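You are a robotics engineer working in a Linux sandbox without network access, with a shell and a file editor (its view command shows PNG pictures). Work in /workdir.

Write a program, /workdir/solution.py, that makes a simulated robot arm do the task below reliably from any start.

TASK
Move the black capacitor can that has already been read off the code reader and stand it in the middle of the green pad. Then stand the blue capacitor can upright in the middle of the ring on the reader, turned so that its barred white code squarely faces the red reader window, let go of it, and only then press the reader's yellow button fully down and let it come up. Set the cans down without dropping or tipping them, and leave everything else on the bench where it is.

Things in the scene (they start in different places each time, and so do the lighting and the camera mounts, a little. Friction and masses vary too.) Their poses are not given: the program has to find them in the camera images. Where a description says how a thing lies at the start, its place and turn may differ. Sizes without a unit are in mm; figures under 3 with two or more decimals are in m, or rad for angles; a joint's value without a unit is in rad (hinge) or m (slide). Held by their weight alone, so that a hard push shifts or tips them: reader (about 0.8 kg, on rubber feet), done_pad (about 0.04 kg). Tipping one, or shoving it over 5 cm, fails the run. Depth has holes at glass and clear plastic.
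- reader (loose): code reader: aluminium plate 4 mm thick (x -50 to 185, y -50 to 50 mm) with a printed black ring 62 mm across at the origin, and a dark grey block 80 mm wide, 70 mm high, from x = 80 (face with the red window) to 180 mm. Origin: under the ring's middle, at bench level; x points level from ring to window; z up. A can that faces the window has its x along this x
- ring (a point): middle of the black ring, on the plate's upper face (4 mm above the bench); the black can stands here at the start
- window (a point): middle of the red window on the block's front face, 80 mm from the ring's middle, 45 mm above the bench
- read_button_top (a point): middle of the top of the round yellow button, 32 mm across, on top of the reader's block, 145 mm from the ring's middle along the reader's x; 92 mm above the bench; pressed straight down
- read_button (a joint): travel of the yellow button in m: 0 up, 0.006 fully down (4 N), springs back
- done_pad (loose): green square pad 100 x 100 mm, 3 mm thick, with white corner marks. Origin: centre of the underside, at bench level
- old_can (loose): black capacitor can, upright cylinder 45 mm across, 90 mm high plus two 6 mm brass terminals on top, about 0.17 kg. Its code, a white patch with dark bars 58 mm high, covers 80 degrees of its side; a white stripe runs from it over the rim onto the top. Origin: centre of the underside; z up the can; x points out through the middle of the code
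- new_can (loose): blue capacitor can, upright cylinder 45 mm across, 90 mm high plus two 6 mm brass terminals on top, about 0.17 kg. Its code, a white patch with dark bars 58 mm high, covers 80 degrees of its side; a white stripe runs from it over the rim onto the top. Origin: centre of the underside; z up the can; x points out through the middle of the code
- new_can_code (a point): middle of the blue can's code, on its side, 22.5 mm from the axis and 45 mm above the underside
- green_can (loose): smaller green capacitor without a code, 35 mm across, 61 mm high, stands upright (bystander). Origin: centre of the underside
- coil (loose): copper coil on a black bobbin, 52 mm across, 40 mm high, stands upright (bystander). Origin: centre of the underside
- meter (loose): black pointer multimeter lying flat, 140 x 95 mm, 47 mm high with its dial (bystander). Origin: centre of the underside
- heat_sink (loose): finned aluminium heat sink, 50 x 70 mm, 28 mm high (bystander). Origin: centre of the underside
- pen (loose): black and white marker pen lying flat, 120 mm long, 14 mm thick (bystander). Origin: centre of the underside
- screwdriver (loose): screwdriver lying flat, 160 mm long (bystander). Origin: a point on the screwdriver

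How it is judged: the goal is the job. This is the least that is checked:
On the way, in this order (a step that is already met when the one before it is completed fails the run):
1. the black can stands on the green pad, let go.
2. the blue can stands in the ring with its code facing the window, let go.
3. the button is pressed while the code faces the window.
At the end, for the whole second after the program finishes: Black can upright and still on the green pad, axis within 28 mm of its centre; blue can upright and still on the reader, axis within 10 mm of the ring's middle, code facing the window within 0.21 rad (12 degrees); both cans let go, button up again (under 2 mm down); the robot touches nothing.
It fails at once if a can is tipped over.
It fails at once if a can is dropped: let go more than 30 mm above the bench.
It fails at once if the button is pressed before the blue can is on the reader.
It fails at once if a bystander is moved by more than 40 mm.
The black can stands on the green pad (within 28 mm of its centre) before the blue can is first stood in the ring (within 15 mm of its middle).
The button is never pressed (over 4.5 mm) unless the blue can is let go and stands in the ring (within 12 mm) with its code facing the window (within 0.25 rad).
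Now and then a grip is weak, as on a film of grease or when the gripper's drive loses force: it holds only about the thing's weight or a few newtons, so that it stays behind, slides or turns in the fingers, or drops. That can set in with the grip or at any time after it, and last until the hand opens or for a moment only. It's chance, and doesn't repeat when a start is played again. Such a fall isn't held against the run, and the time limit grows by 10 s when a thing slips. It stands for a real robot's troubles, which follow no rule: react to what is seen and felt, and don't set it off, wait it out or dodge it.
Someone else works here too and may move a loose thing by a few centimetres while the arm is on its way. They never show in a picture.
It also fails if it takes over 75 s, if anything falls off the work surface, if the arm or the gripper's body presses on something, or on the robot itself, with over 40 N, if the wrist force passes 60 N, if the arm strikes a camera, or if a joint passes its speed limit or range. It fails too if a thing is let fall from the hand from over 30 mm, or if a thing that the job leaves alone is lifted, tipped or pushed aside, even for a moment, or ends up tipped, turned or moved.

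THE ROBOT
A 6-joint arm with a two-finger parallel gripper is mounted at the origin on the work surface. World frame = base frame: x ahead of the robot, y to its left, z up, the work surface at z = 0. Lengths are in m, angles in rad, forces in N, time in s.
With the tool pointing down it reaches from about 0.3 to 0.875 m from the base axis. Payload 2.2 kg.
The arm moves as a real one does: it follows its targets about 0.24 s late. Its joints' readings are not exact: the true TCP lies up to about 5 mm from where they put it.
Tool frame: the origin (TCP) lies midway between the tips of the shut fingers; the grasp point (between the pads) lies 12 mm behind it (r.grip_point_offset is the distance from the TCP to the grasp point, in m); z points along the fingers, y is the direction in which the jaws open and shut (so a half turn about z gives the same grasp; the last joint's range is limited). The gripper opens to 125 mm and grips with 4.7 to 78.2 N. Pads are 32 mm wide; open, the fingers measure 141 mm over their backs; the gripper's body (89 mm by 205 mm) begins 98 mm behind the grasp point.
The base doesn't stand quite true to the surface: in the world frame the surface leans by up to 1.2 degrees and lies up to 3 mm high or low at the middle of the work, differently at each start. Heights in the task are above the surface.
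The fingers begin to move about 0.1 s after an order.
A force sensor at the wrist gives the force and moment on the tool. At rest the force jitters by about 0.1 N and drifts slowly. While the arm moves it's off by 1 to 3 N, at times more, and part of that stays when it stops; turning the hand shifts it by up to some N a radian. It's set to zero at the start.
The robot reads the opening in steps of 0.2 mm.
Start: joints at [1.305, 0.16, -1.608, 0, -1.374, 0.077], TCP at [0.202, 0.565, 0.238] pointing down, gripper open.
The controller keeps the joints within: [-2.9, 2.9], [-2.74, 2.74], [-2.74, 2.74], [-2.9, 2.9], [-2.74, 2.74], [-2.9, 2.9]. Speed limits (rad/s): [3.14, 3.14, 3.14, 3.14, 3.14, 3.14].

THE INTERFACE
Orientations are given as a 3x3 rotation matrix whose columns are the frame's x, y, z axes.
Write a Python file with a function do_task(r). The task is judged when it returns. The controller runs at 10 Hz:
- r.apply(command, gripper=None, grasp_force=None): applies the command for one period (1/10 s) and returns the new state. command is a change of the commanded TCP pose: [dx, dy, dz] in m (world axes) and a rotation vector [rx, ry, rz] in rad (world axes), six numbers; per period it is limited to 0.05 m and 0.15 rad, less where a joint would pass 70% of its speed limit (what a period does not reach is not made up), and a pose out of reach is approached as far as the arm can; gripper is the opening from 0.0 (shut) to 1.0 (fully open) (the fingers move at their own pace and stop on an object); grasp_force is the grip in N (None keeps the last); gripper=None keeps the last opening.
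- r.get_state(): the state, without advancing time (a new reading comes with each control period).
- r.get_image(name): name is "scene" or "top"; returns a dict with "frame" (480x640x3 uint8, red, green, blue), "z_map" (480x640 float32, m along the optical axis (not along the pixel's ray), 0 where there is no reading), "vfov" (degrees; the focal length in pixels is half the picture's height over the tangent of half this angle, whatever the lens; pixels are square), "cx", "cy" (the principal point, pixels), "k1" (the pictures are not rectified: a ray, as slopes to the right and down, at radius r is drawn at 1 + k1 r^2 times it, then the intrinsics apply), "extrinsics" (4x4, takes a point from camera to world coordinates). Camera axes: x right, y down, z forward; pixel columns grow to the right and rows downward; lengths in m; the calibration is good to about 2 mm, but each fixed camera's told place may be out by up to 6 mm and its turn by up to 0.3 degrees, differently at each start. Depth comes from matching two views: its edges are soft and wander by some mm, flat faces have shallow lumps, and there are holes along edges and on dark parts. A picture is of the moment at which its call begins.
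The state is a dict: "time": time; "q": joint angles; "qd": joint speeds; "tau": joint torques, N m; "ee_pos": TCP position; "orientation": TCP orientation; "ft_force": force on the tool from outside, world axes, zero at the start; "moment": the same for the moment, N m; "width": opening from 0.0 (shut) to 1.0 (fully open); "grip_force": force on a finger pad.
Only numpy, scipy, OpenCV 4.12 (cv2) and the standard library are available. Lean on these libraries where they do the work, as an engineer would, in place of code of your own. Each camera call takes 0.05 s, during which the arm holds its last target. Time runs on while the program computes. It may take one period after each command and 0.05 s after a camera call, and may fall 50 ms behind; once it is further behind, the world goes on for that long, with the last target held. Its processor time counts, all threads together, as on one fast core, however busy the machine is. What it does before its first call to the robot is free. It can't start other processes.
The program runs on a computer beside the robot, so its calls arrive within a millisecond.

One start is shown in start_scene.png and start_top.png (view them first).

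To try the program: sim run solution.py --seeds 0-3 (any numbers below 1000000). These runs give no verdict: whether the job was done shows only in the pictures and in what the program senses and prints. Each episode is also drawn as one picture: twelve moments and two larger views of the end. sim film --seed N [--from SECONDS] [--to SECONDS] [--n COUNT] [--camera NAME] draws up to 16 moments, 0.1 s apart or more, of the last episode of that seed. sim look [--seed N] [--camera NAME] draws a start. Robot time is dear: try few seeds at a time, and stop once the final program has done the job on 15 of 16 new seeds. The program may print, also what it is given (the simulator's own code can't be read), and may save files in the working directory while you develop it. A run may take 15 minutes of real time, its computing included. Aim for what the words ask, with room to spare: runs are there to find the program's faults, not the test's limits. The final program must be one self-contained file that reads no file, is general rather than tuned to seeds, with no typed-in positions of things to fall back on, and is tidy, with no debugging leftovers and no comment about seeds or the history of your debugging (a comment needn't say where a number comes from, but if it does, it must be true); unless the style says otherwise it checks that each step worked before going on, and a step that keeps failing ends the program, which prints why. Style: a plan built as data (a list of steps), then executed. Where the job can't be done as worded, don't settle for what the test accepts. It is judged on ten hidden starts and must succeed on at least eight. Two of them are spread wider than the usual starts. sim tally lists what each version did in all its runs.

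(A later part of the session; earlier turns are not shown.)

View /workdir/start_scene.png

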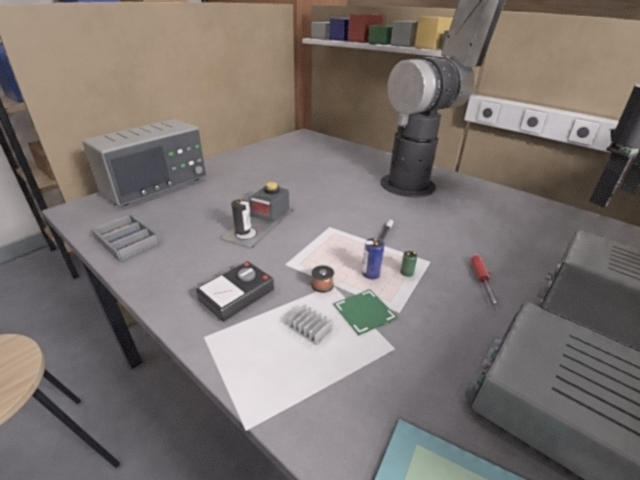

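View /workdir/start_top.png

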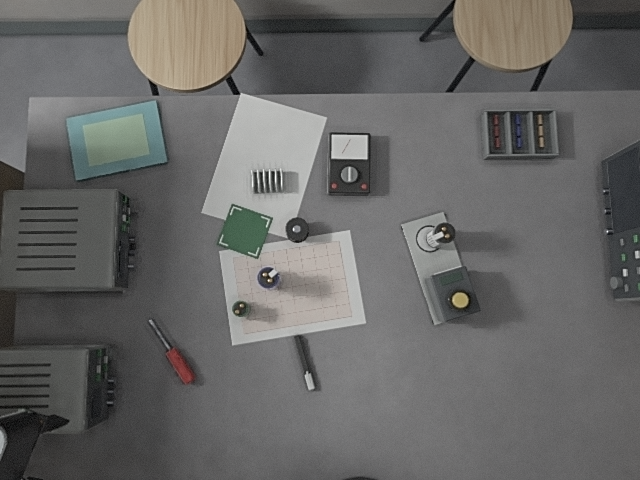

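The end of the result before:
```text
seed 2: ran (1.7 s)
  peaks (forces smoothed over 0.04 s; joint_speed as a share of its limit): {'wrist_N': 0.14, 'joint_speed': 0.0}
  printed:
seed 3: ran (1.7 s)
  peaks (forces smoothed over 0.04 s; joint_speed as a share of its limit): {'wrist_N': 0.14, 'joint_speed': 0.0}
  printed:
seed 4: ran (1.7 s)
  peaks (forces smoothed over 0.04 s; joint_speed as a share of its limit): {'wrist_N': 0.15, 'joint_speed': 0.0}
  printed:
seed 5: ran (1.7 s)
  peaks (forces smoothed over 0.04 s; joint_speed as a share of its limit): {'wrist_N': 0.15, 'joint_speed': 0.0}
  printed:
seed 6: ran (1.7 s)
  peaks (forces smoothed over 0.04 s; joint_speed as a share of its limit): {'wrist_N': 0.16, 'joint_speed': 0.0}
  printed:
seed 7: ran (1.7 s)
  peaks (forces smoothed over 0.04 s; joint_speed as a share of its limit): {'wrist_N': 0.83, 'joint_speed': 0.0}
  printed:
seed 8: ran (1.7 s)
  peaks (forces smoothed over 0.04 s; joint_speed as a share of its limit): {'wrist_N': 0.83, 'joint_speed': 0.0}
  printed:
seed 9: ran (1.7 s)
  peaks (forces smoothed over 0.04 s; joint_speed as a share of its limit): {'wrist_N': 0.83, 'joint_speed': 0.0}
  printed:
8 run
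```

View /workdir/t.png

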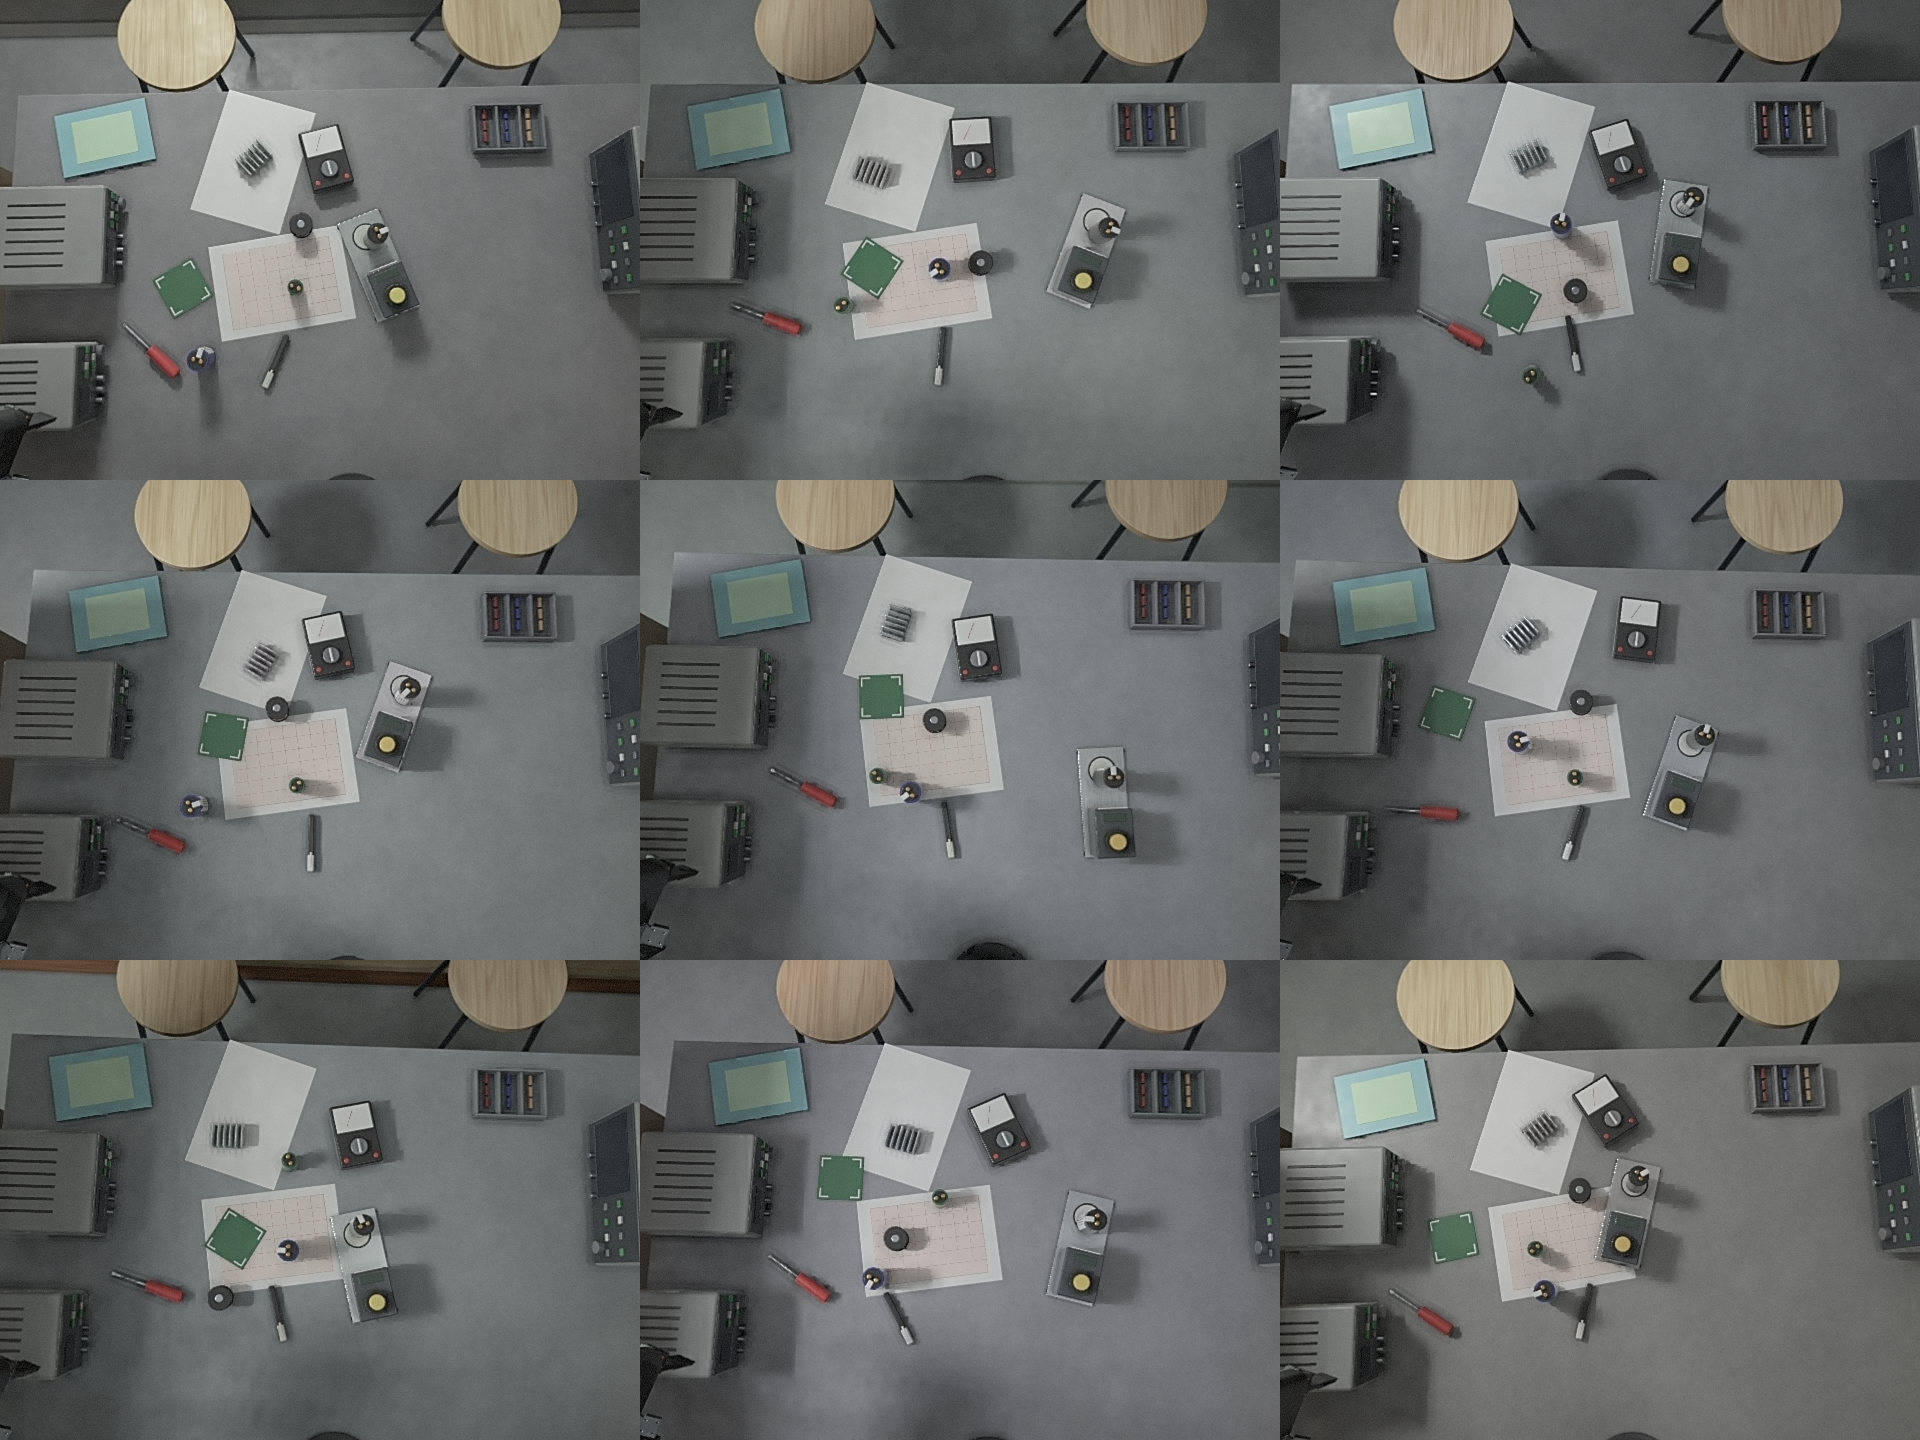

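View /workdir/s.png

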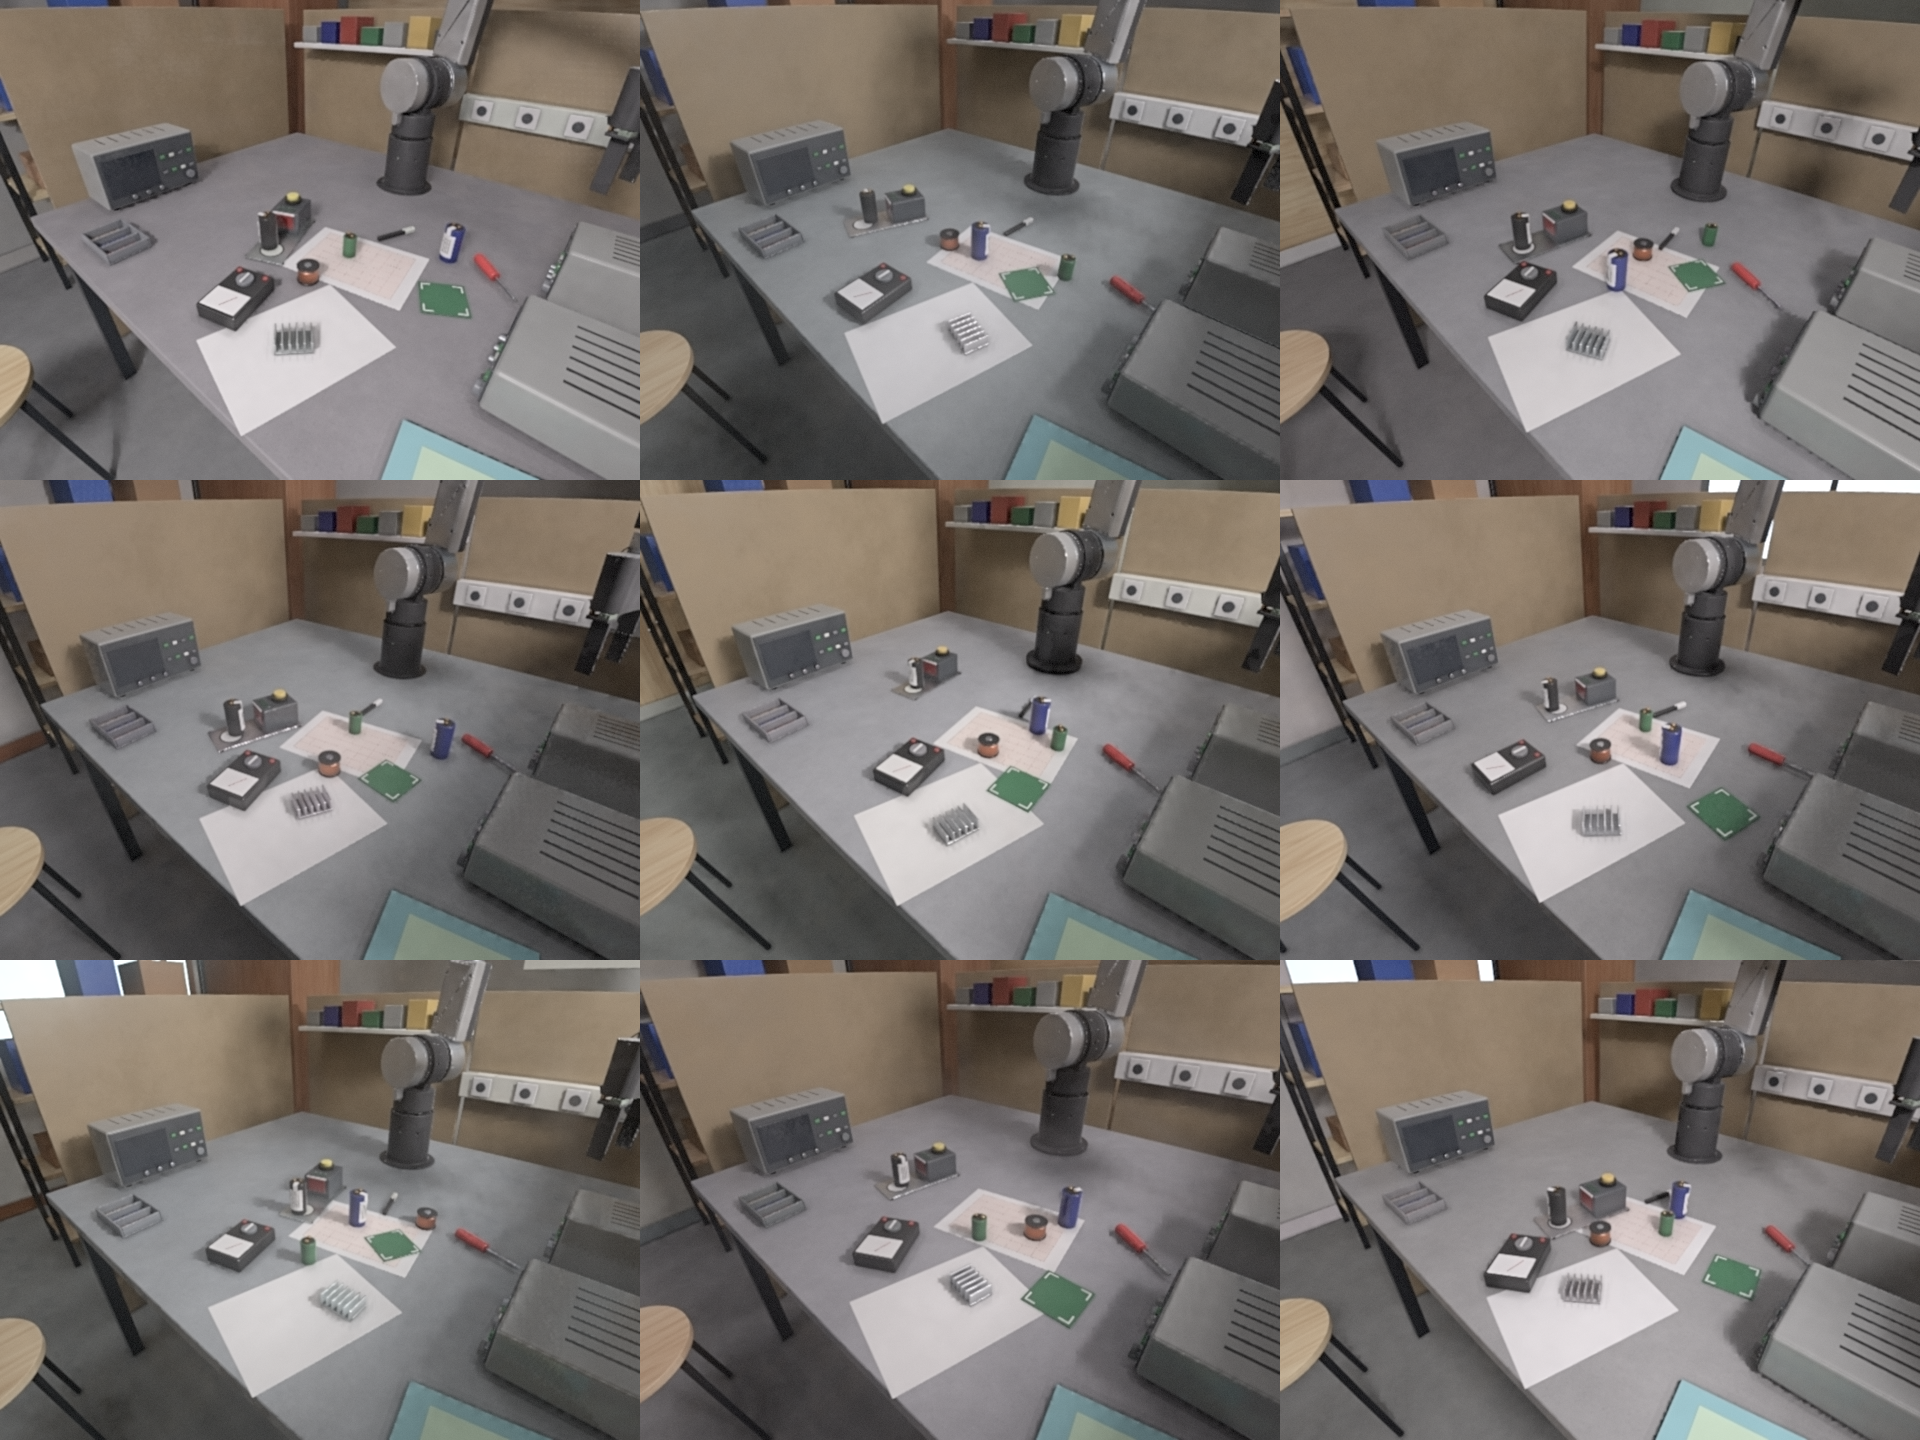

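```bash
cd /workdir; cat > lib0.py <<'E'
import pickle,numpy as np,cv2
def load(i): return pickle.load(open(f'data/c{i}.pkl','rb'))
def cloud(im,z=None):
    z=im['z_map'] if z is None else z
    f=240/np.tan(np.radians(im['vfov'])/2)
    v,u=np.mgrid[:480,:640]
    x=(u-im['cx'])/f;y=(v-im['cy'])/f
    a,b=x,y
    for _ in range(6):
        s=1+im['k1']*(a*a+b*b);a=x/s;b=y/s
    P=np.stack([a*z,b*z,z],-1);E=im['extrinsics']
    return P@E[:3,:3].T+E[:3,3]
def proj(im,P):
    E=im['extrinsics'];Q=(P-E[:3,3])@E[:3,:3]
    f=240/np.tan(np.radians(im['vfov'])/2)
    a=Q[...,0]/Q[...,2];b=Q[...,1]/Q[...,2];s=1+im['k1']*(a*a+b*b)
    return np.stack([a*s*f+im['cx'],b*s*f+im['cy']],-1)
E
cat > v2.py <<'E'
from lib0 import *
rows=[]
for i in (0,4):
    d=load(i);im=d['top'][0]
    P=cloud(im);ok=im['z_map']>0
    h=cv2.applyColorMap(np.clip((P[...,2]+.02)/.14*255,0,255).astype('u1'),cv2.COLORMAP_TURBO);h[~ok]=0
    m=np.mean([k['frame'] for k in d['top']],0).astype('u1')
    print(np.std([k['frame'].astype(float) for k in d['top']],0).mean(), np.median(np.std([k['z_map'] for k in d['top']],0)))
    rows.append(cv2.resize(np.hstack([m[190:400,150:510,::-1],h[190:400,150:510]]),None,fx=2.7,fy=2.7,interpolation=cv2.INTER_CUBIC))
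    for c in('top','scene'):
        im=d[c][0];P=cloud(im);s=(im['z_map']>0)&(P[...,0]>.25)&(P[...,0]<.8)&(abs(P[...,1])<.35)&(abs(P[...,2])<.025)
        Q=P[s]
        for k in range(5):
            A=np.c_[Q[:,0]-.5,Q[:,1],np.ones(len(Q))];w=np.linalg.lstsq(A,Q[:,2],rcond=None)[0];e=Q[:,2]-A@w;sd=e.std();Q=Q[abs(e)<2.5*sd]
        print(c,w,sd)
cv2.imwrite('t.png',np.vstack(rows))
rows=[]
for i in (0,4):
    d=load(i);im=d['scene'][0]
    P=cloud(im);ok=im['z_map']>0
    h=cv2.applyColorMap(np.clip((P[...,2]+.02)/.14*255,0,255).astype('u1'),cv2.COLORMAP_TURBO);h[~ok]=0
    m=np.mean([k['frame'] for k in d['scene']],0).astype('u1')
    rows.append(cv2.resize(np.hstack([m[150:340,220:500,::-1],h[150:340,220:500]]),None,fx=3.4,fy=3.4,interpolation=cv2.INTER_CUBIC))
cv2.imwrite('s.png',np.vstack(rows))
E
python3 v2.py
```

View /workdir/t.png

View /workdir/s.png

```text
1.8139395598597043 0.00222626
top [-0.01749468  0.00496776  0.00068265] 0.0027289123915925956
scene [-0.01701092  0.00281944 -0.00366918] 0.0014988719480840723
1.8825699962307905 0.002199811
top [0.01862583 0.00270329 0.00367894] 0.002713542092648835
scene [ 0.01984441  0.00303162 -0.0043813 ] 0.001571286930378466
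```

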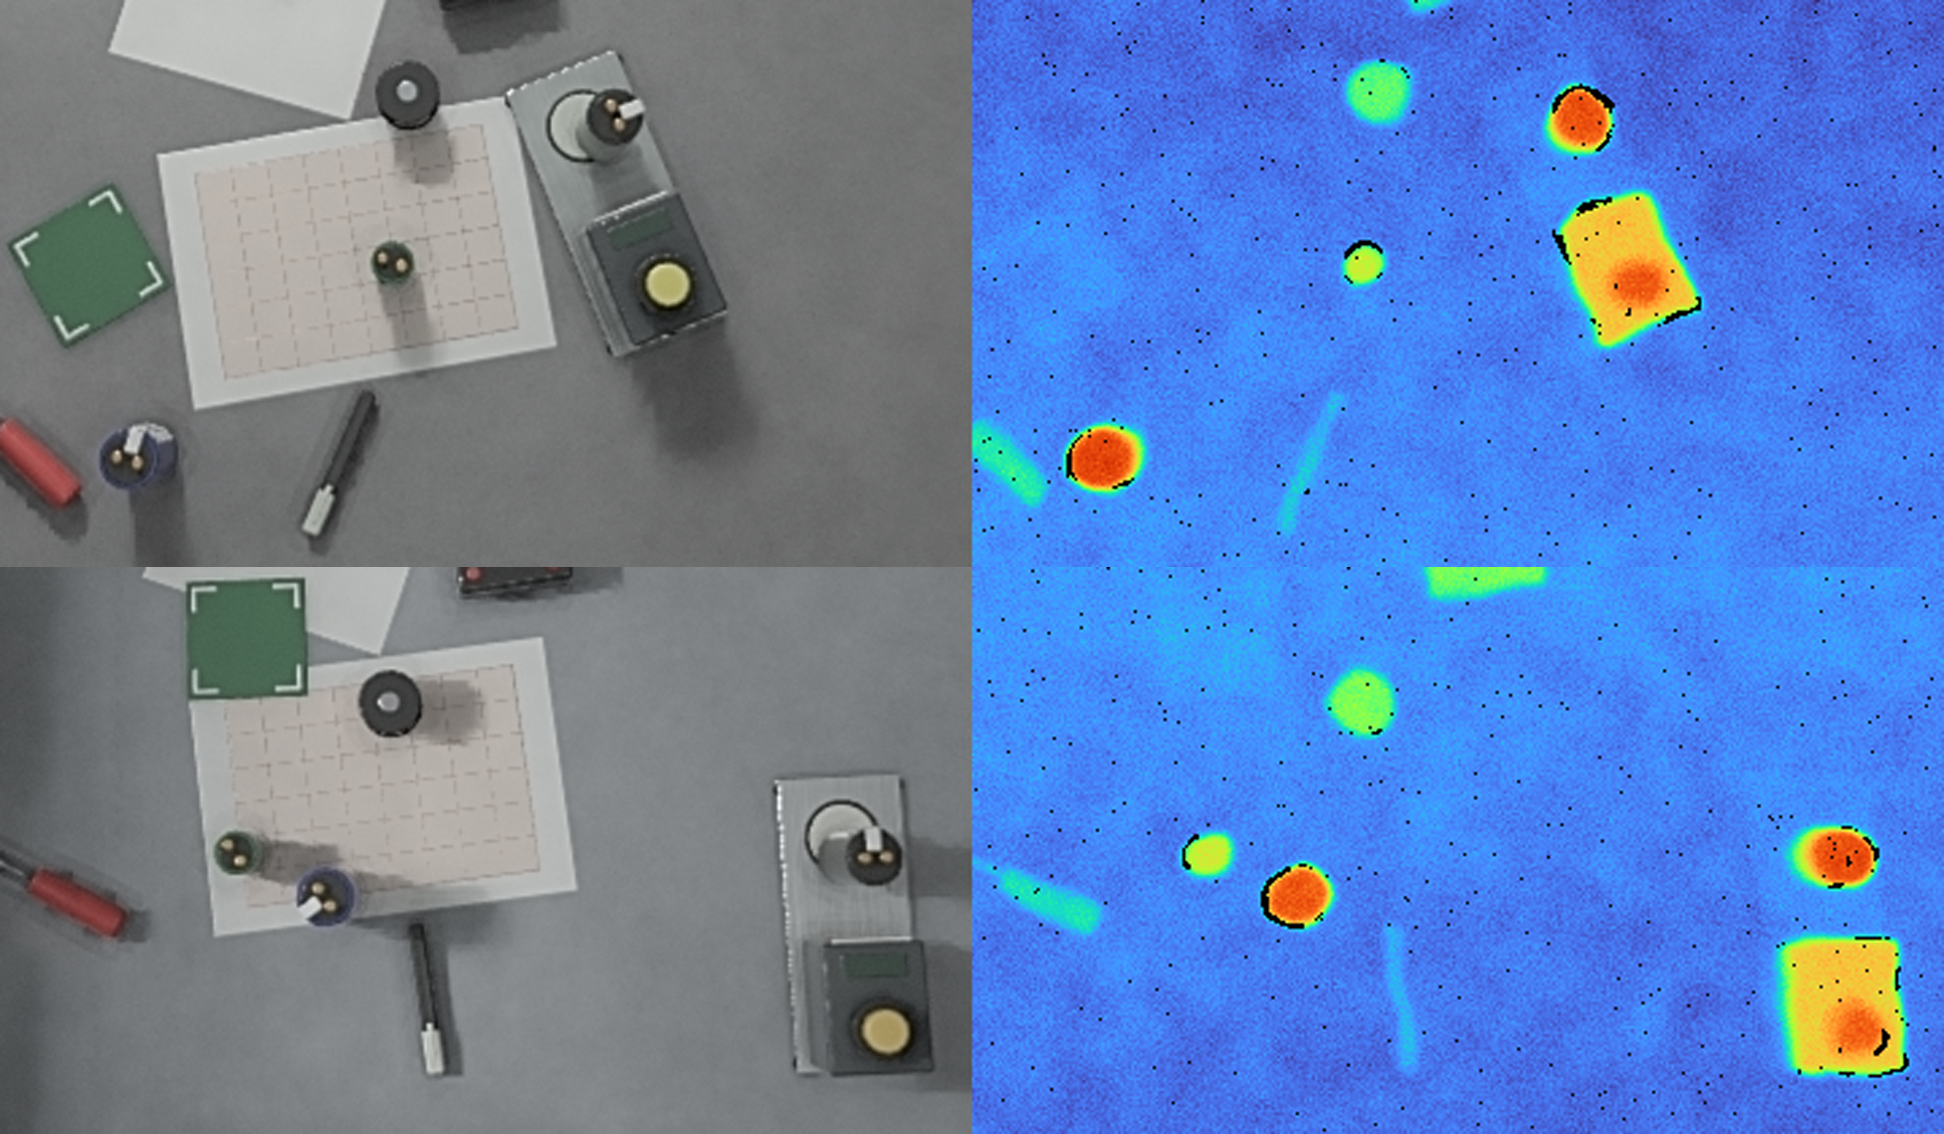

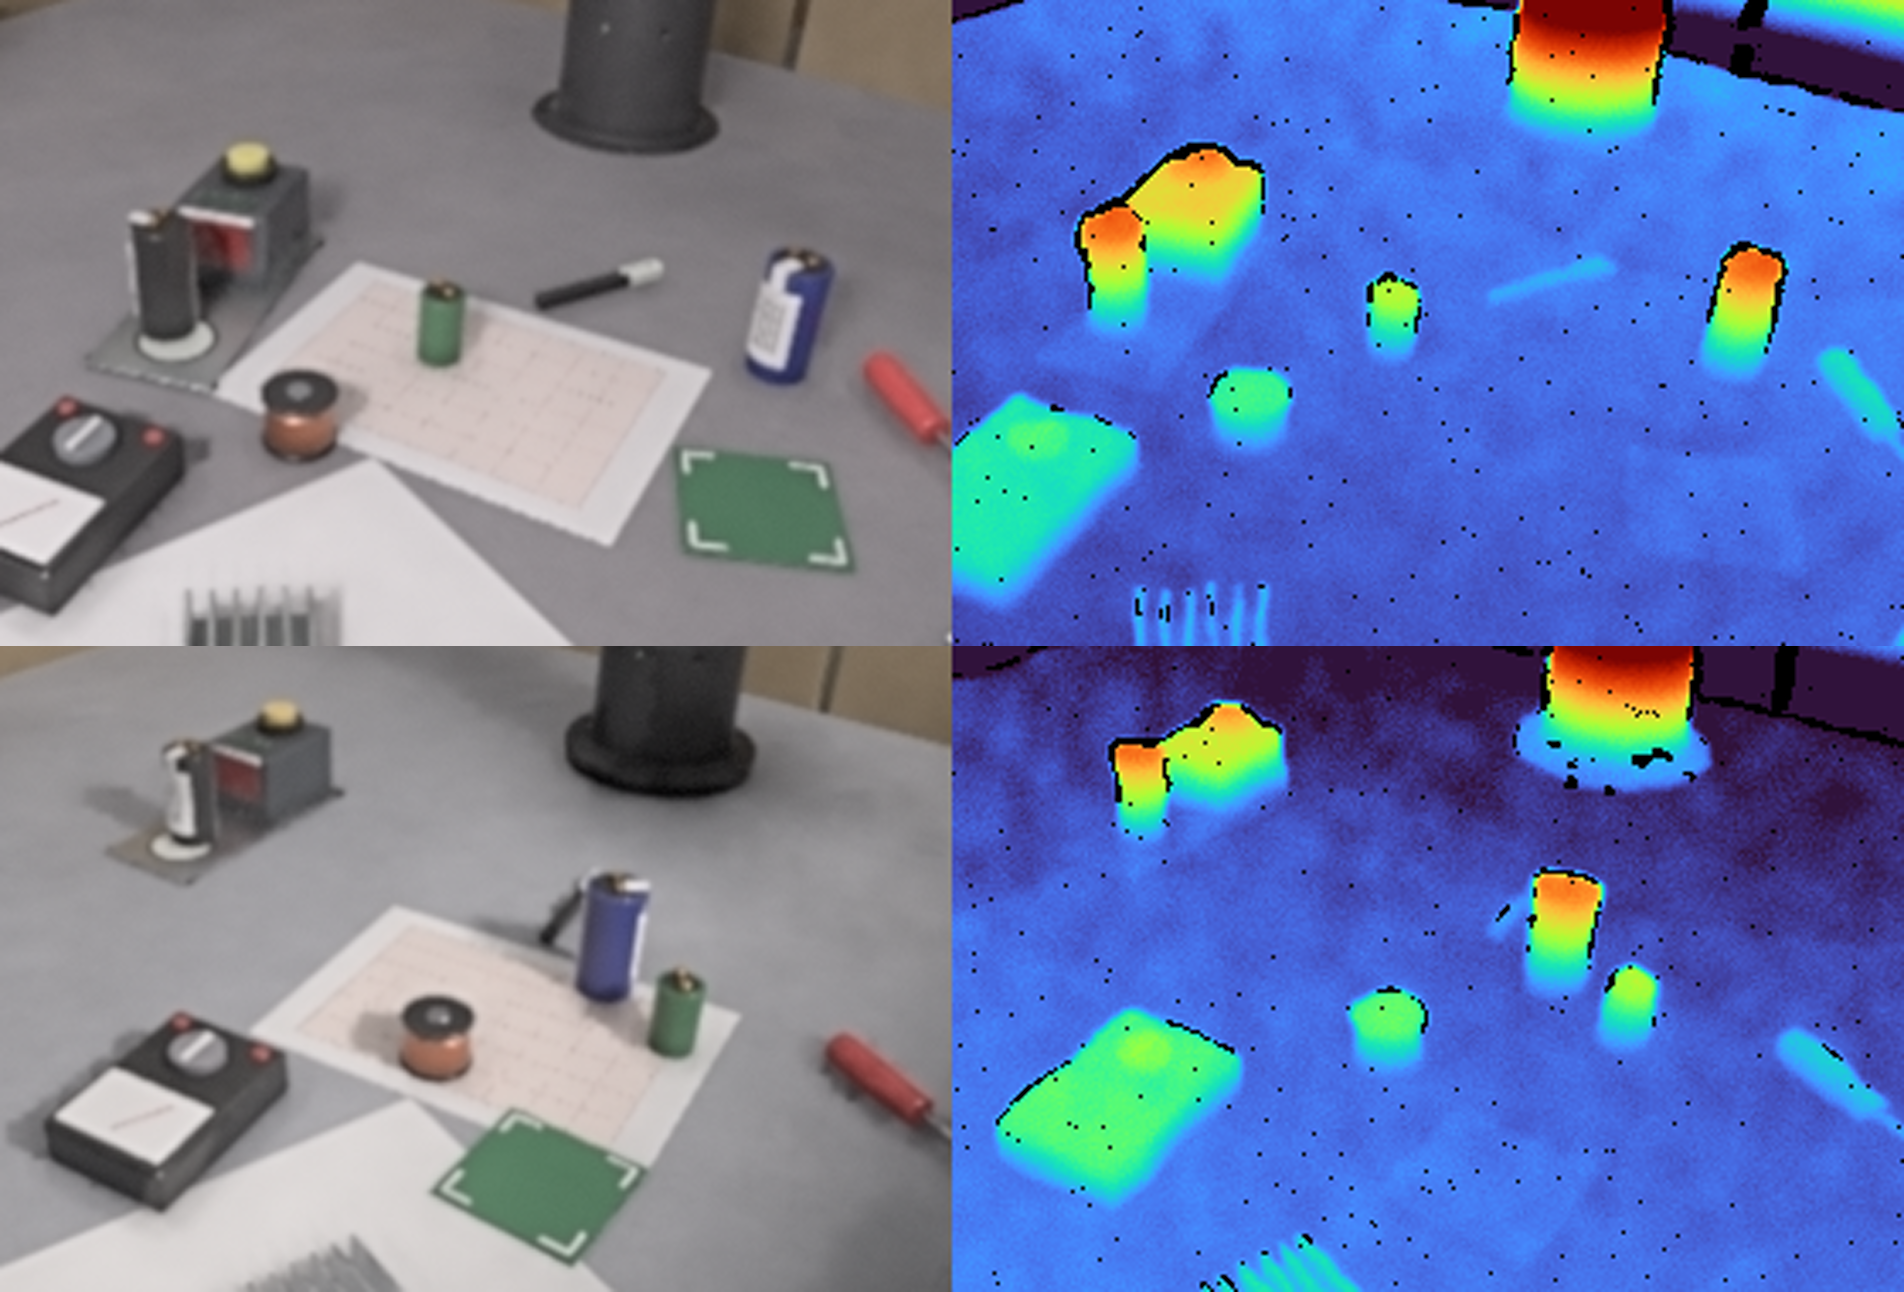

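```bash
cd /workdir; cat > v3.py <<'E'
from lib0 import *
from scipy import ndimage as ni
def plane(im):
    P=cloud(im);s=(im['z_map']>0)&(P[...,0]>.25)&(P[...,0]<.8)&(abs(P[...,1])<.35)&(abs(P[...,2])<.025)
    Q=P[s]
    for k in range(5):
        A=np.c_[Q[:,0],Q[:,1],np.ones(len(Q))];w=np.linalg.lstsq(A,Q[:,2],rcond=None)[0];e=Q[:,2]-A@w;sd=e.std();Q=Q[abs(e)<2.5*sd]
    return w,P,P[...,2]-P[...,0]*w[0]-P[...,1]*w[1]-w[2]
tiles=[]
for i in range(10):
    d=load(i);im=d['top'][0];w,P,h=plane(im)
    m=np.mean([k['frame'] for k in d['top']],0).astype('f4')
    ws,Ps,hs=plane(d['scene'][0])
    print(i,'tilt diff mrad',np.round((w-ws)[:2]*1e3,1),'z',np.round([w@[.5,0,1]*1e3,ws@[.5,0,1]*1e3],1))
    L,n=ni.label((h>.08)&(h<.11)&(im['z_map']>0)&(abs(P[...,1])<.4)&(P[...,0]>.2))
    for k in range(1,n+1):
        s=L==k
        if s.sum()<100: continue
        c=P[s].mean(0)
        ss=(hs>.08)&(hs<.11)&(np.linalg.norm(Ps[...,:2]-c[:2],axis=-1)<.04)&(d['scene'][0]['z_map']>0)
        print('   ',s.sum(),c.round(3),np.median(h[s]).round(4),ss.sum(),((Ps[ss].mean(0)-c)*1e3).round(1))
        if s.sum()<300: continue
        g=np.linspace(-.03,.03,241);X,Y=np.meshgrid(c[0]+g,c[1]-g)
        uv=proj(im,np.stack([X,Y,X*w[0]+Y*w[1]+w[2]+.09],-1)).astype('f4')
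        tiles.append(np.clip(cv2.remap(m,uv[...,0],uv[...,1],cv2.INTER_CUBIC),0,255).astype('u1'))
while len(tiles)%7: tiles.append(tiles[0]*0)
cv2.imwrite('t.png',np.vstack([np.hstack(tiles[k:k+7]) for k in range(0,len(tiles),7)])[...,::-1])
E
python3 v3.py
cat > mot.py <<'E'
import numpy as np, pickle
from scipy.spatial.transform import Rotation as R
np.set_printoptions(precision=4,suppress=True,linewidth=200)
def do_task(r):
    def st(c,g=None):
        s=r.apply(c,gripper=g);print(round(s['time'],2),s['ee_pos'],R.from_matrix(s['orientation']@np.diag([1,-1,-1])).as_rotvec(),s['ft_force'].round(2),round(s['width'],3),round(s['grip_force'],1))
    for i in range(5): st(np.zeros(6))
    for i in range(15): st([.03,-.025,0,0,0,-.04])
    for i in range(8): st(np.zeros(6))
    ims=[r.get_image('scene'),r.get_image('top')]
    for i in range(3): st([0,0,-.015,0,0,0])
    for i in range(10): st(np.zeros(6),.6)
    ims+=[r.get_image('scene'),r.get_image('top')]
    for i in range(12): st([0,0,0,0,0,-.12],0)
    for i in range(8): st(np.zeros(6))
    ims+=[r.get_image('scene'),r.get_image('top')]
    pickle.dump(ims,open('mot.pkl','wb'))
E
sim run mot.py --seeds 0; ls pics; python3 -c "
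import pickle,cv2,numpy as np
I=pickle.load(open('mot.pkl','rb'));cv2.imwrite('s.png',np.vstack([np.hstack([i['frame'] for i in I[k::2]]) for k in(0,1)])[...,::-1])"
```

View /workdir/t.png

View /workdir/s.png

```text
0 tilt diff mrad [-0.5  2.1] z [ 0.7 -3.7]
    296 [ 0.588 -0.052  0.091] 0.0934 172 [11.2 -6.9 -5.9]
    291 [ 0.461 -0.091  0.088] 0.0879 90 [ 9.7 -3.3 -6.9]
    344 [0.34  0.313 0.095] 0.0909 141 [13.5 -4.5 -8.2]
1 tilt diff mrad [ 5.2 -0.9] z [2.8 4.8]
    335 [ 0.602 -0.249  0.093] 0.0946 107 [-3.1 -1.4 -3.2]
    243 [0.523 0.091 0.093] 0.0888 145 [-5.  -0.9  1.7]
    298 [ 0.496 -0.198  0.087] 0.087 54 [-4.8 -0.1  0.1]
2 tilt diff mrad [4.8 4.5] z [-8.3  1.3]
    294 [ 0.654 -0.144  0.082] 0.0938 184 [10.6  7.2  6.5]
    250 [0.603 0.13  0.084] 0.0899 222 [11.2  5.1  7.4]
    299 [ 0.515 -0.113  0.077] 0.0874 111 [12.7  2.4  9. ]
3 tilt diff mrad [2.4 0.6] z [1.  7.9]
    311 [ 0.648 -0.116  0.092] 0.0946 161 [11.6  4.9  4.2]
    290 [ 0.53  -0.073  0.087] 0.0869 97 [11.7  5.2  6.5]
    227 [0.401 0.33  0.09 ] 0.0883 175 [8.  2.1 6.3]
4 tilt diff mrad [-1.2 -0.3] z [ 3.7 -4.4]
    318 [ 0.448 -0.236  0.093] 0.0916 94 [  9.3   7.8 -10.1]
    288 [0.41  0.17  0.091] 0.0889 147 [ 7.   8.6 -9. ]
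    289 [ 0.322 -0.247  0.087] 0.0879 43 [  7.1   5.4 -10.6]
5 tilt diff mrad [ 3.4 -4.1] z [-2. -8.]
    325 [ 0.555 -0.165  0.089] 0.094 111 [ -2.7   4.2 -10.8]
    297 [0.535 0.218 0.091] 0.0899 194 [-1.7  4.1 -6. ]
    324 [ 0.408 -0.11   0.085] 0.0892 68 [ 1.1  5.9 -9.5]
6 tilt diff mrad [0.7 5.8] z [-3.8 -0.9]
    316 [ 0.527 -0.045  0.089] 0.0942 143 [10.2  4.2 -0.4]
    263 [0.478 0.105 0.086] 0.0895 153 [5.4 4.7 0.8]
    371 [ 0.373 -0.075  0.085] 0.088 69 [11.5  3.6  1.4]
7 tilt diff mrad [ 7.4 -1.2] z [-2.7  1.1]
    349 [ 0.54  -0.203  0.088] 0.0946 121 [ 5.1 12.1 -1. ]
    305 [0.411 0.239 0.088] 0.0883 186 [8.3 8.9 4.2]
    407 [ 0.415 -0.173  0.082] 0.0885 56 [3.9 6.4 1.9]
8 tilt diff mrad [ 0.5 -3.7] z [ 2.5 -0.2]
    314 [ 0.634 -0.024  0.095] 0.0947 199 [-0.9  6.2 -5.1]
    327 [0.496 0.014 0.09 ] 0.0881 105 [-1.8  2.6 -5.4]
    248 [0.406 0.172 0.091] 0.0885 121 [-3.6  6.6 -3.4]
9 tilt diff mrad [ 0.8 -3.8] z [8.6 5.5]
    298 [ 0.627 -0.205  0.099] 0.093 153 [13.5  5.9 -7.1]
    317 [ 0.481 -0.177  0.096] 0.0869 68 [14.3  7.5 -6. ]
    330 [0.397 0.268 0.099] 0.0895 167 [14.2  8.2 -4.1]
seed 0: ran (7.7 s)
  peaks (forces smoothed over 0.04 s; joint_speed as a share of its limit): {'wrist_N': 3.41, 'joint_speed': 0.38}
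  printed:
    0.1 [0.1992 0.5597 0.2289] [-0.0094  0.0154  1.2274] [ 0.04 -0.4  -0.59] 0.999 0.0
    0.2 [0.1993 0.5599 0.2293] [-0.009   0.0149  1.2275] [-0.47  0.21 -0.26] 0.999 0.0
    0.3 [0.1992 0.5597 0.229 ] [-0.0093  0.0153  1.2275] [-0.42 -0.45 -0.65] 0.999 0.0
    0.4 [0.1993 0.5599 0.2292] [-0.0091  0.015   1.2275] [-0.45 -0.47 -0.13] 0.999 0.0
    0.5 [0.1992 0.5598 0.2291] [-0.0092  0.0152  1.2275] [-0.21 -0.52 -0.56] 0.999 0.0
    0.6 [0.1992 0.5598 0.2291] [-0.0088  0.0151  1.2274] [-1.06 -0.04 -0.75] 0.999 0.0
    0.7 [0.2071 0.5543 0.2309] [-0.0065  0.0136  1.2189] [-4.02  1.21 -0.77] 0.999 0.0
    0.8 [0.2289 0.5396 0.2342] [-0.0037  0.0081  1.1916] [-1.79  1.34 -1.13] 0.999 0.0
    0.9 [0.2551 0.5184 0.2345] [-0.0037  0.0083  1.1566] [-1.59 -1.13 -1.19] 0.999 0.0
    1.0 [0.2836 0.4952 0.2347] [-0.0033  0.0082  1.1184] [ 0.26  0.52 -1.8 ] 0.999 0.0
    1.1 [0.313  0.4711 0.2349] [-0.003  0.008  1.079] [ 0.3  -0.09 -1.08] 0.999 0.0
    1.2 [0.3426 0.4466 0.2349] [-0.0026  0.008   1.0392] [ 1.88  1.72 -1.22] 0.999 0.0
    1.3 [0.3723 0.4219 0.2349] [-0.0021  0.0077  0.9992] [-1.92  0.18 -0.84] 0.999 0.0
    1.4 [0.4013 0.3965 0.2342] [-0.002   0.0088  0.9592] [ 0.29  2.84 -1.59] 0.999 0.0
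    1.5 [0.4312 0.372  0.2342] [-0.0014  0.0082  0.9191] [ 1.22  1.91 -0.5 ] 0.999 0.0
    1.6 [0.4613 0.3477 0.2342] [-0.0006  0.0069  0.879 ] [0.77 1.76 0.41] 0.999 0.0
    1.7 [0.491  0.3229 0.2341] [-0.0004  0.0074  0.8389] [ 0.33  0.08 -0.64] 0.999 0.0
    1.8 [0.5208 0.2981 0.234 ] [-0.0001  0.0077  0.7989] [-1.06  0.86 -1.13] 0.999 0.0
    1.9 [0.5507 0.2734 0.2339] [0.0001 0.0081 0.7588] [ 1.46 -0.97 -0.43] 0.999 0.0
    2.0 [0.5805 0.2486 0.2337] [0.0004 0.0085 0.7188] [ 0.77 -0.53 -0.11] 0.999 0.0
    2.1 [0.6105 0.2238 0.2335] [0.0004 0.0083 0.6788] [ 1.25 -0.42  1.57] 0.999 0.0
    2.2 [0.6321 0.2029 0.2319] [-0.0015  0.0093  0.6477] [ 1.06 -3.37 -0.45] 0.999 0.0
    2.3 [0.6413 0.1945 0.2321] [-0.0007  0.0102  0.6355] [ 1.17 -0.23 -0.53] 0.999 0.0
    2.4 [0.6465 0.1925 0.2355] [-0.0004  0.0049  0.6322] [ 0.99 -0.7  -1.04] 0.999 0.0
    2.5 [0.649  0.1922 0.2377] [-0.0001  0.0015  0.6315] [ 0.64 -0.61 -0.72] 0.999 0.0
    2.6 [0.65   0.1918 0.2383] [-0.      0.0007  0.6309] [ 0.75 -0.68 -0.59] 0.999 0.0
    2.7 [0.6506 0.1914 0.2384] [-0.      0.0005  0.6301] [ 0.77 -0.24 -0.98] 0.999 0.0
    2.8 [0.651  0.1909 0.2384] [-0.      0.0003  0.6294] [ 0.98 -0.48 -0.96] 0.999 0.0
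    3.0 [0.6514 0.1903 0.2384] [-0.      0.0002  0.6284] [ 0.74 -0.82 -0.44] 0.999 0.0
    3.1 [0.653  0.1906 0.2364] [-0.0001 -0.0036  0.6282] [1.82 0.51 1.67] 0.999 0.0
    3.2 [0.6529 0.1906 0.2256] [ 0.     -0.0029  0.6281] [ 0.29 -1.1   0.06] 0.999 0.0
    3.3 [0.6515 0.1901 0.2107] [-0.      0.0014  0.628 ] [ 1.01 -1.13 -1.52] 0.999 0.0
    3.4 [0.6502 0.1896 0.1995] [-0.      0.005   0.6279] [-0.29 -1.06 -1.35] 0.863 0.0
    3.5 [0.6511 0.1899 0.1962] [-0.0001  0.0023  0.6279] [ 0.72  0.07 -1.02] 0.664 0.0
    3.6 [0.652  0.1902 0.1955] [-0.     -0.0005  0.628 ] [ 0.29 -0.16 -0.85] 0.607 0.0
    3.7 [0.652  0.1902 0.1948] [-0.     -0.0009  0.6279] [ 0.49 -0.46 -0.57] 0.601 0.0
    3.8 [0.6519 0.1901 0.1943] [-0.     -0.0007  0.6279] [ 0.68 -0.55 -0.56] 0.601 0.0
    3.9 [0.6518 0.1901 0.1939] [-0.     -0.0005  0.628 ] [ 0.64 -0.68 -0.8 ] 0.599 0.0
    4.0 [0.6518 0.1901 0.1937] [-0.     -0.0003  0.6279] [ 0.28 -0.27 -0.56] 0.599 0.0
    4.1 [0.6517 0.1901 0.1936] [-0.     -0.0002  0.6279] [ 0.51 -0.41 -0.49] 0.599 0.0
    4.2 [0.6517 0.1901 0.1936] [-0.     -0.0001  0.6279] [ 0.59 -0.3  -0.39] 0.599 0.0
    4.4 [0.6517 0.1901 0.1935] [-0.0001 -0.      0.6251] [ 0.2  -0.19 -0.55] 0.599 0.0
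    4.5 [0.6517 0.1901 0.1935] [-0.     -0.      0.5852] [ 0.88 -0.54 -0.78] 0.463 0.0
    4.6 [0.6517 0.1901 0.1935] [-0.     -0.      0.5074] [ 1.34 -0.14 -0.42] 0.253 0.0
    4.7 [0.6517 0.1901 0.1935] [-0.     -0.      0.4075] [ 0.57 -1.85  0.02] 0.052 0.0
    4.8 [0.6517 0.1901 0.1935] [-0.     -0.      0.2966] [ 0.39 -1.37 -1.05] 0.007 0.0
    4.9 [0.6517 0.1901 0.1935] [-0.     -0.      0.1806] [ 1.64 -1.78  0.11] 0.004 0.0
    5.0 [0.6517 0.1901 0.1935] [-0.     -0.      0.0623] [ 1.97 -2.   -0.43] 0.004 0.0
    5.1 [0.6517 0.1901 0.1935] [-0.    -0.    -0.057] [-0.32 -1.08 -1.66] 0.004 0.0
    5.2 [0.6517 0.1901 0.1935] [-0.     -0.     -0.1767] [ 1.32 -3.   -1.31] 0.004 0.0
    5.3 [0.6517 0.1901 0.1935] [-0.     -0.     -0.2965] [ 2.05 -2.3  -0.98] 0.004 0.0
    5.4 [0.6517 0.1901 0.1935] [-0.     -0.     -0.4165] [ 0.27 -1.07 -1.89] 0.004 0.0
    5.5 [0.6517 0.1901 0.1935] [-0.     -0.     -0.5364] [ 0.07 -2.89 -0.23] 0.004 0.0
    5.6 [0.6517 0.1901 0.1935] [-0.     -0.     -0.6528] [ 0.65 -1.81  0.28] 0.004 0.0
    5.7 [0.6517 0.1901 0.1935] [-0.     -0.     -0.7331] [ 0.99 -2.83 -0.05] 0.004 0.0
    5.8 [0.6517 0.1901 0.1935] [-0.     -0.     -0.7754] [ 1.16 -2.31 -0.33] 0.004 0.0
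    5.9 [0.6517 0.1901 0.1935] [-0.     -0.     -0.7957] [ 1.   -2.93 -0.05] 0.004 0.0
    6.0 [0.6517 0.1901 0.1935] [-0.     -0.     -0.8049] [ 1.31 -2.18 -0.13] 0.004 0.0
    6.1 [0.6517 0.19   0.1935] [-0.    -0.    -0.809] [ 0.97 -2.   -0.44] 0.004 0.0
    6.2 [0.6517 0.19   0.1935] [-0.0001 -0.     -0.8107] [ 0.96 -2.22 -0.47] 0.004 0.0
    6.3 [0.6517 0.1901 0.1935] [-0.     -0.     -0.8115] [ 0.87 -2.33 -0.6 ] 0.004 0.0
seed 0 drawn, picture: /workdir/pics/film_11_0.png
1 run
film_11_0.png
```

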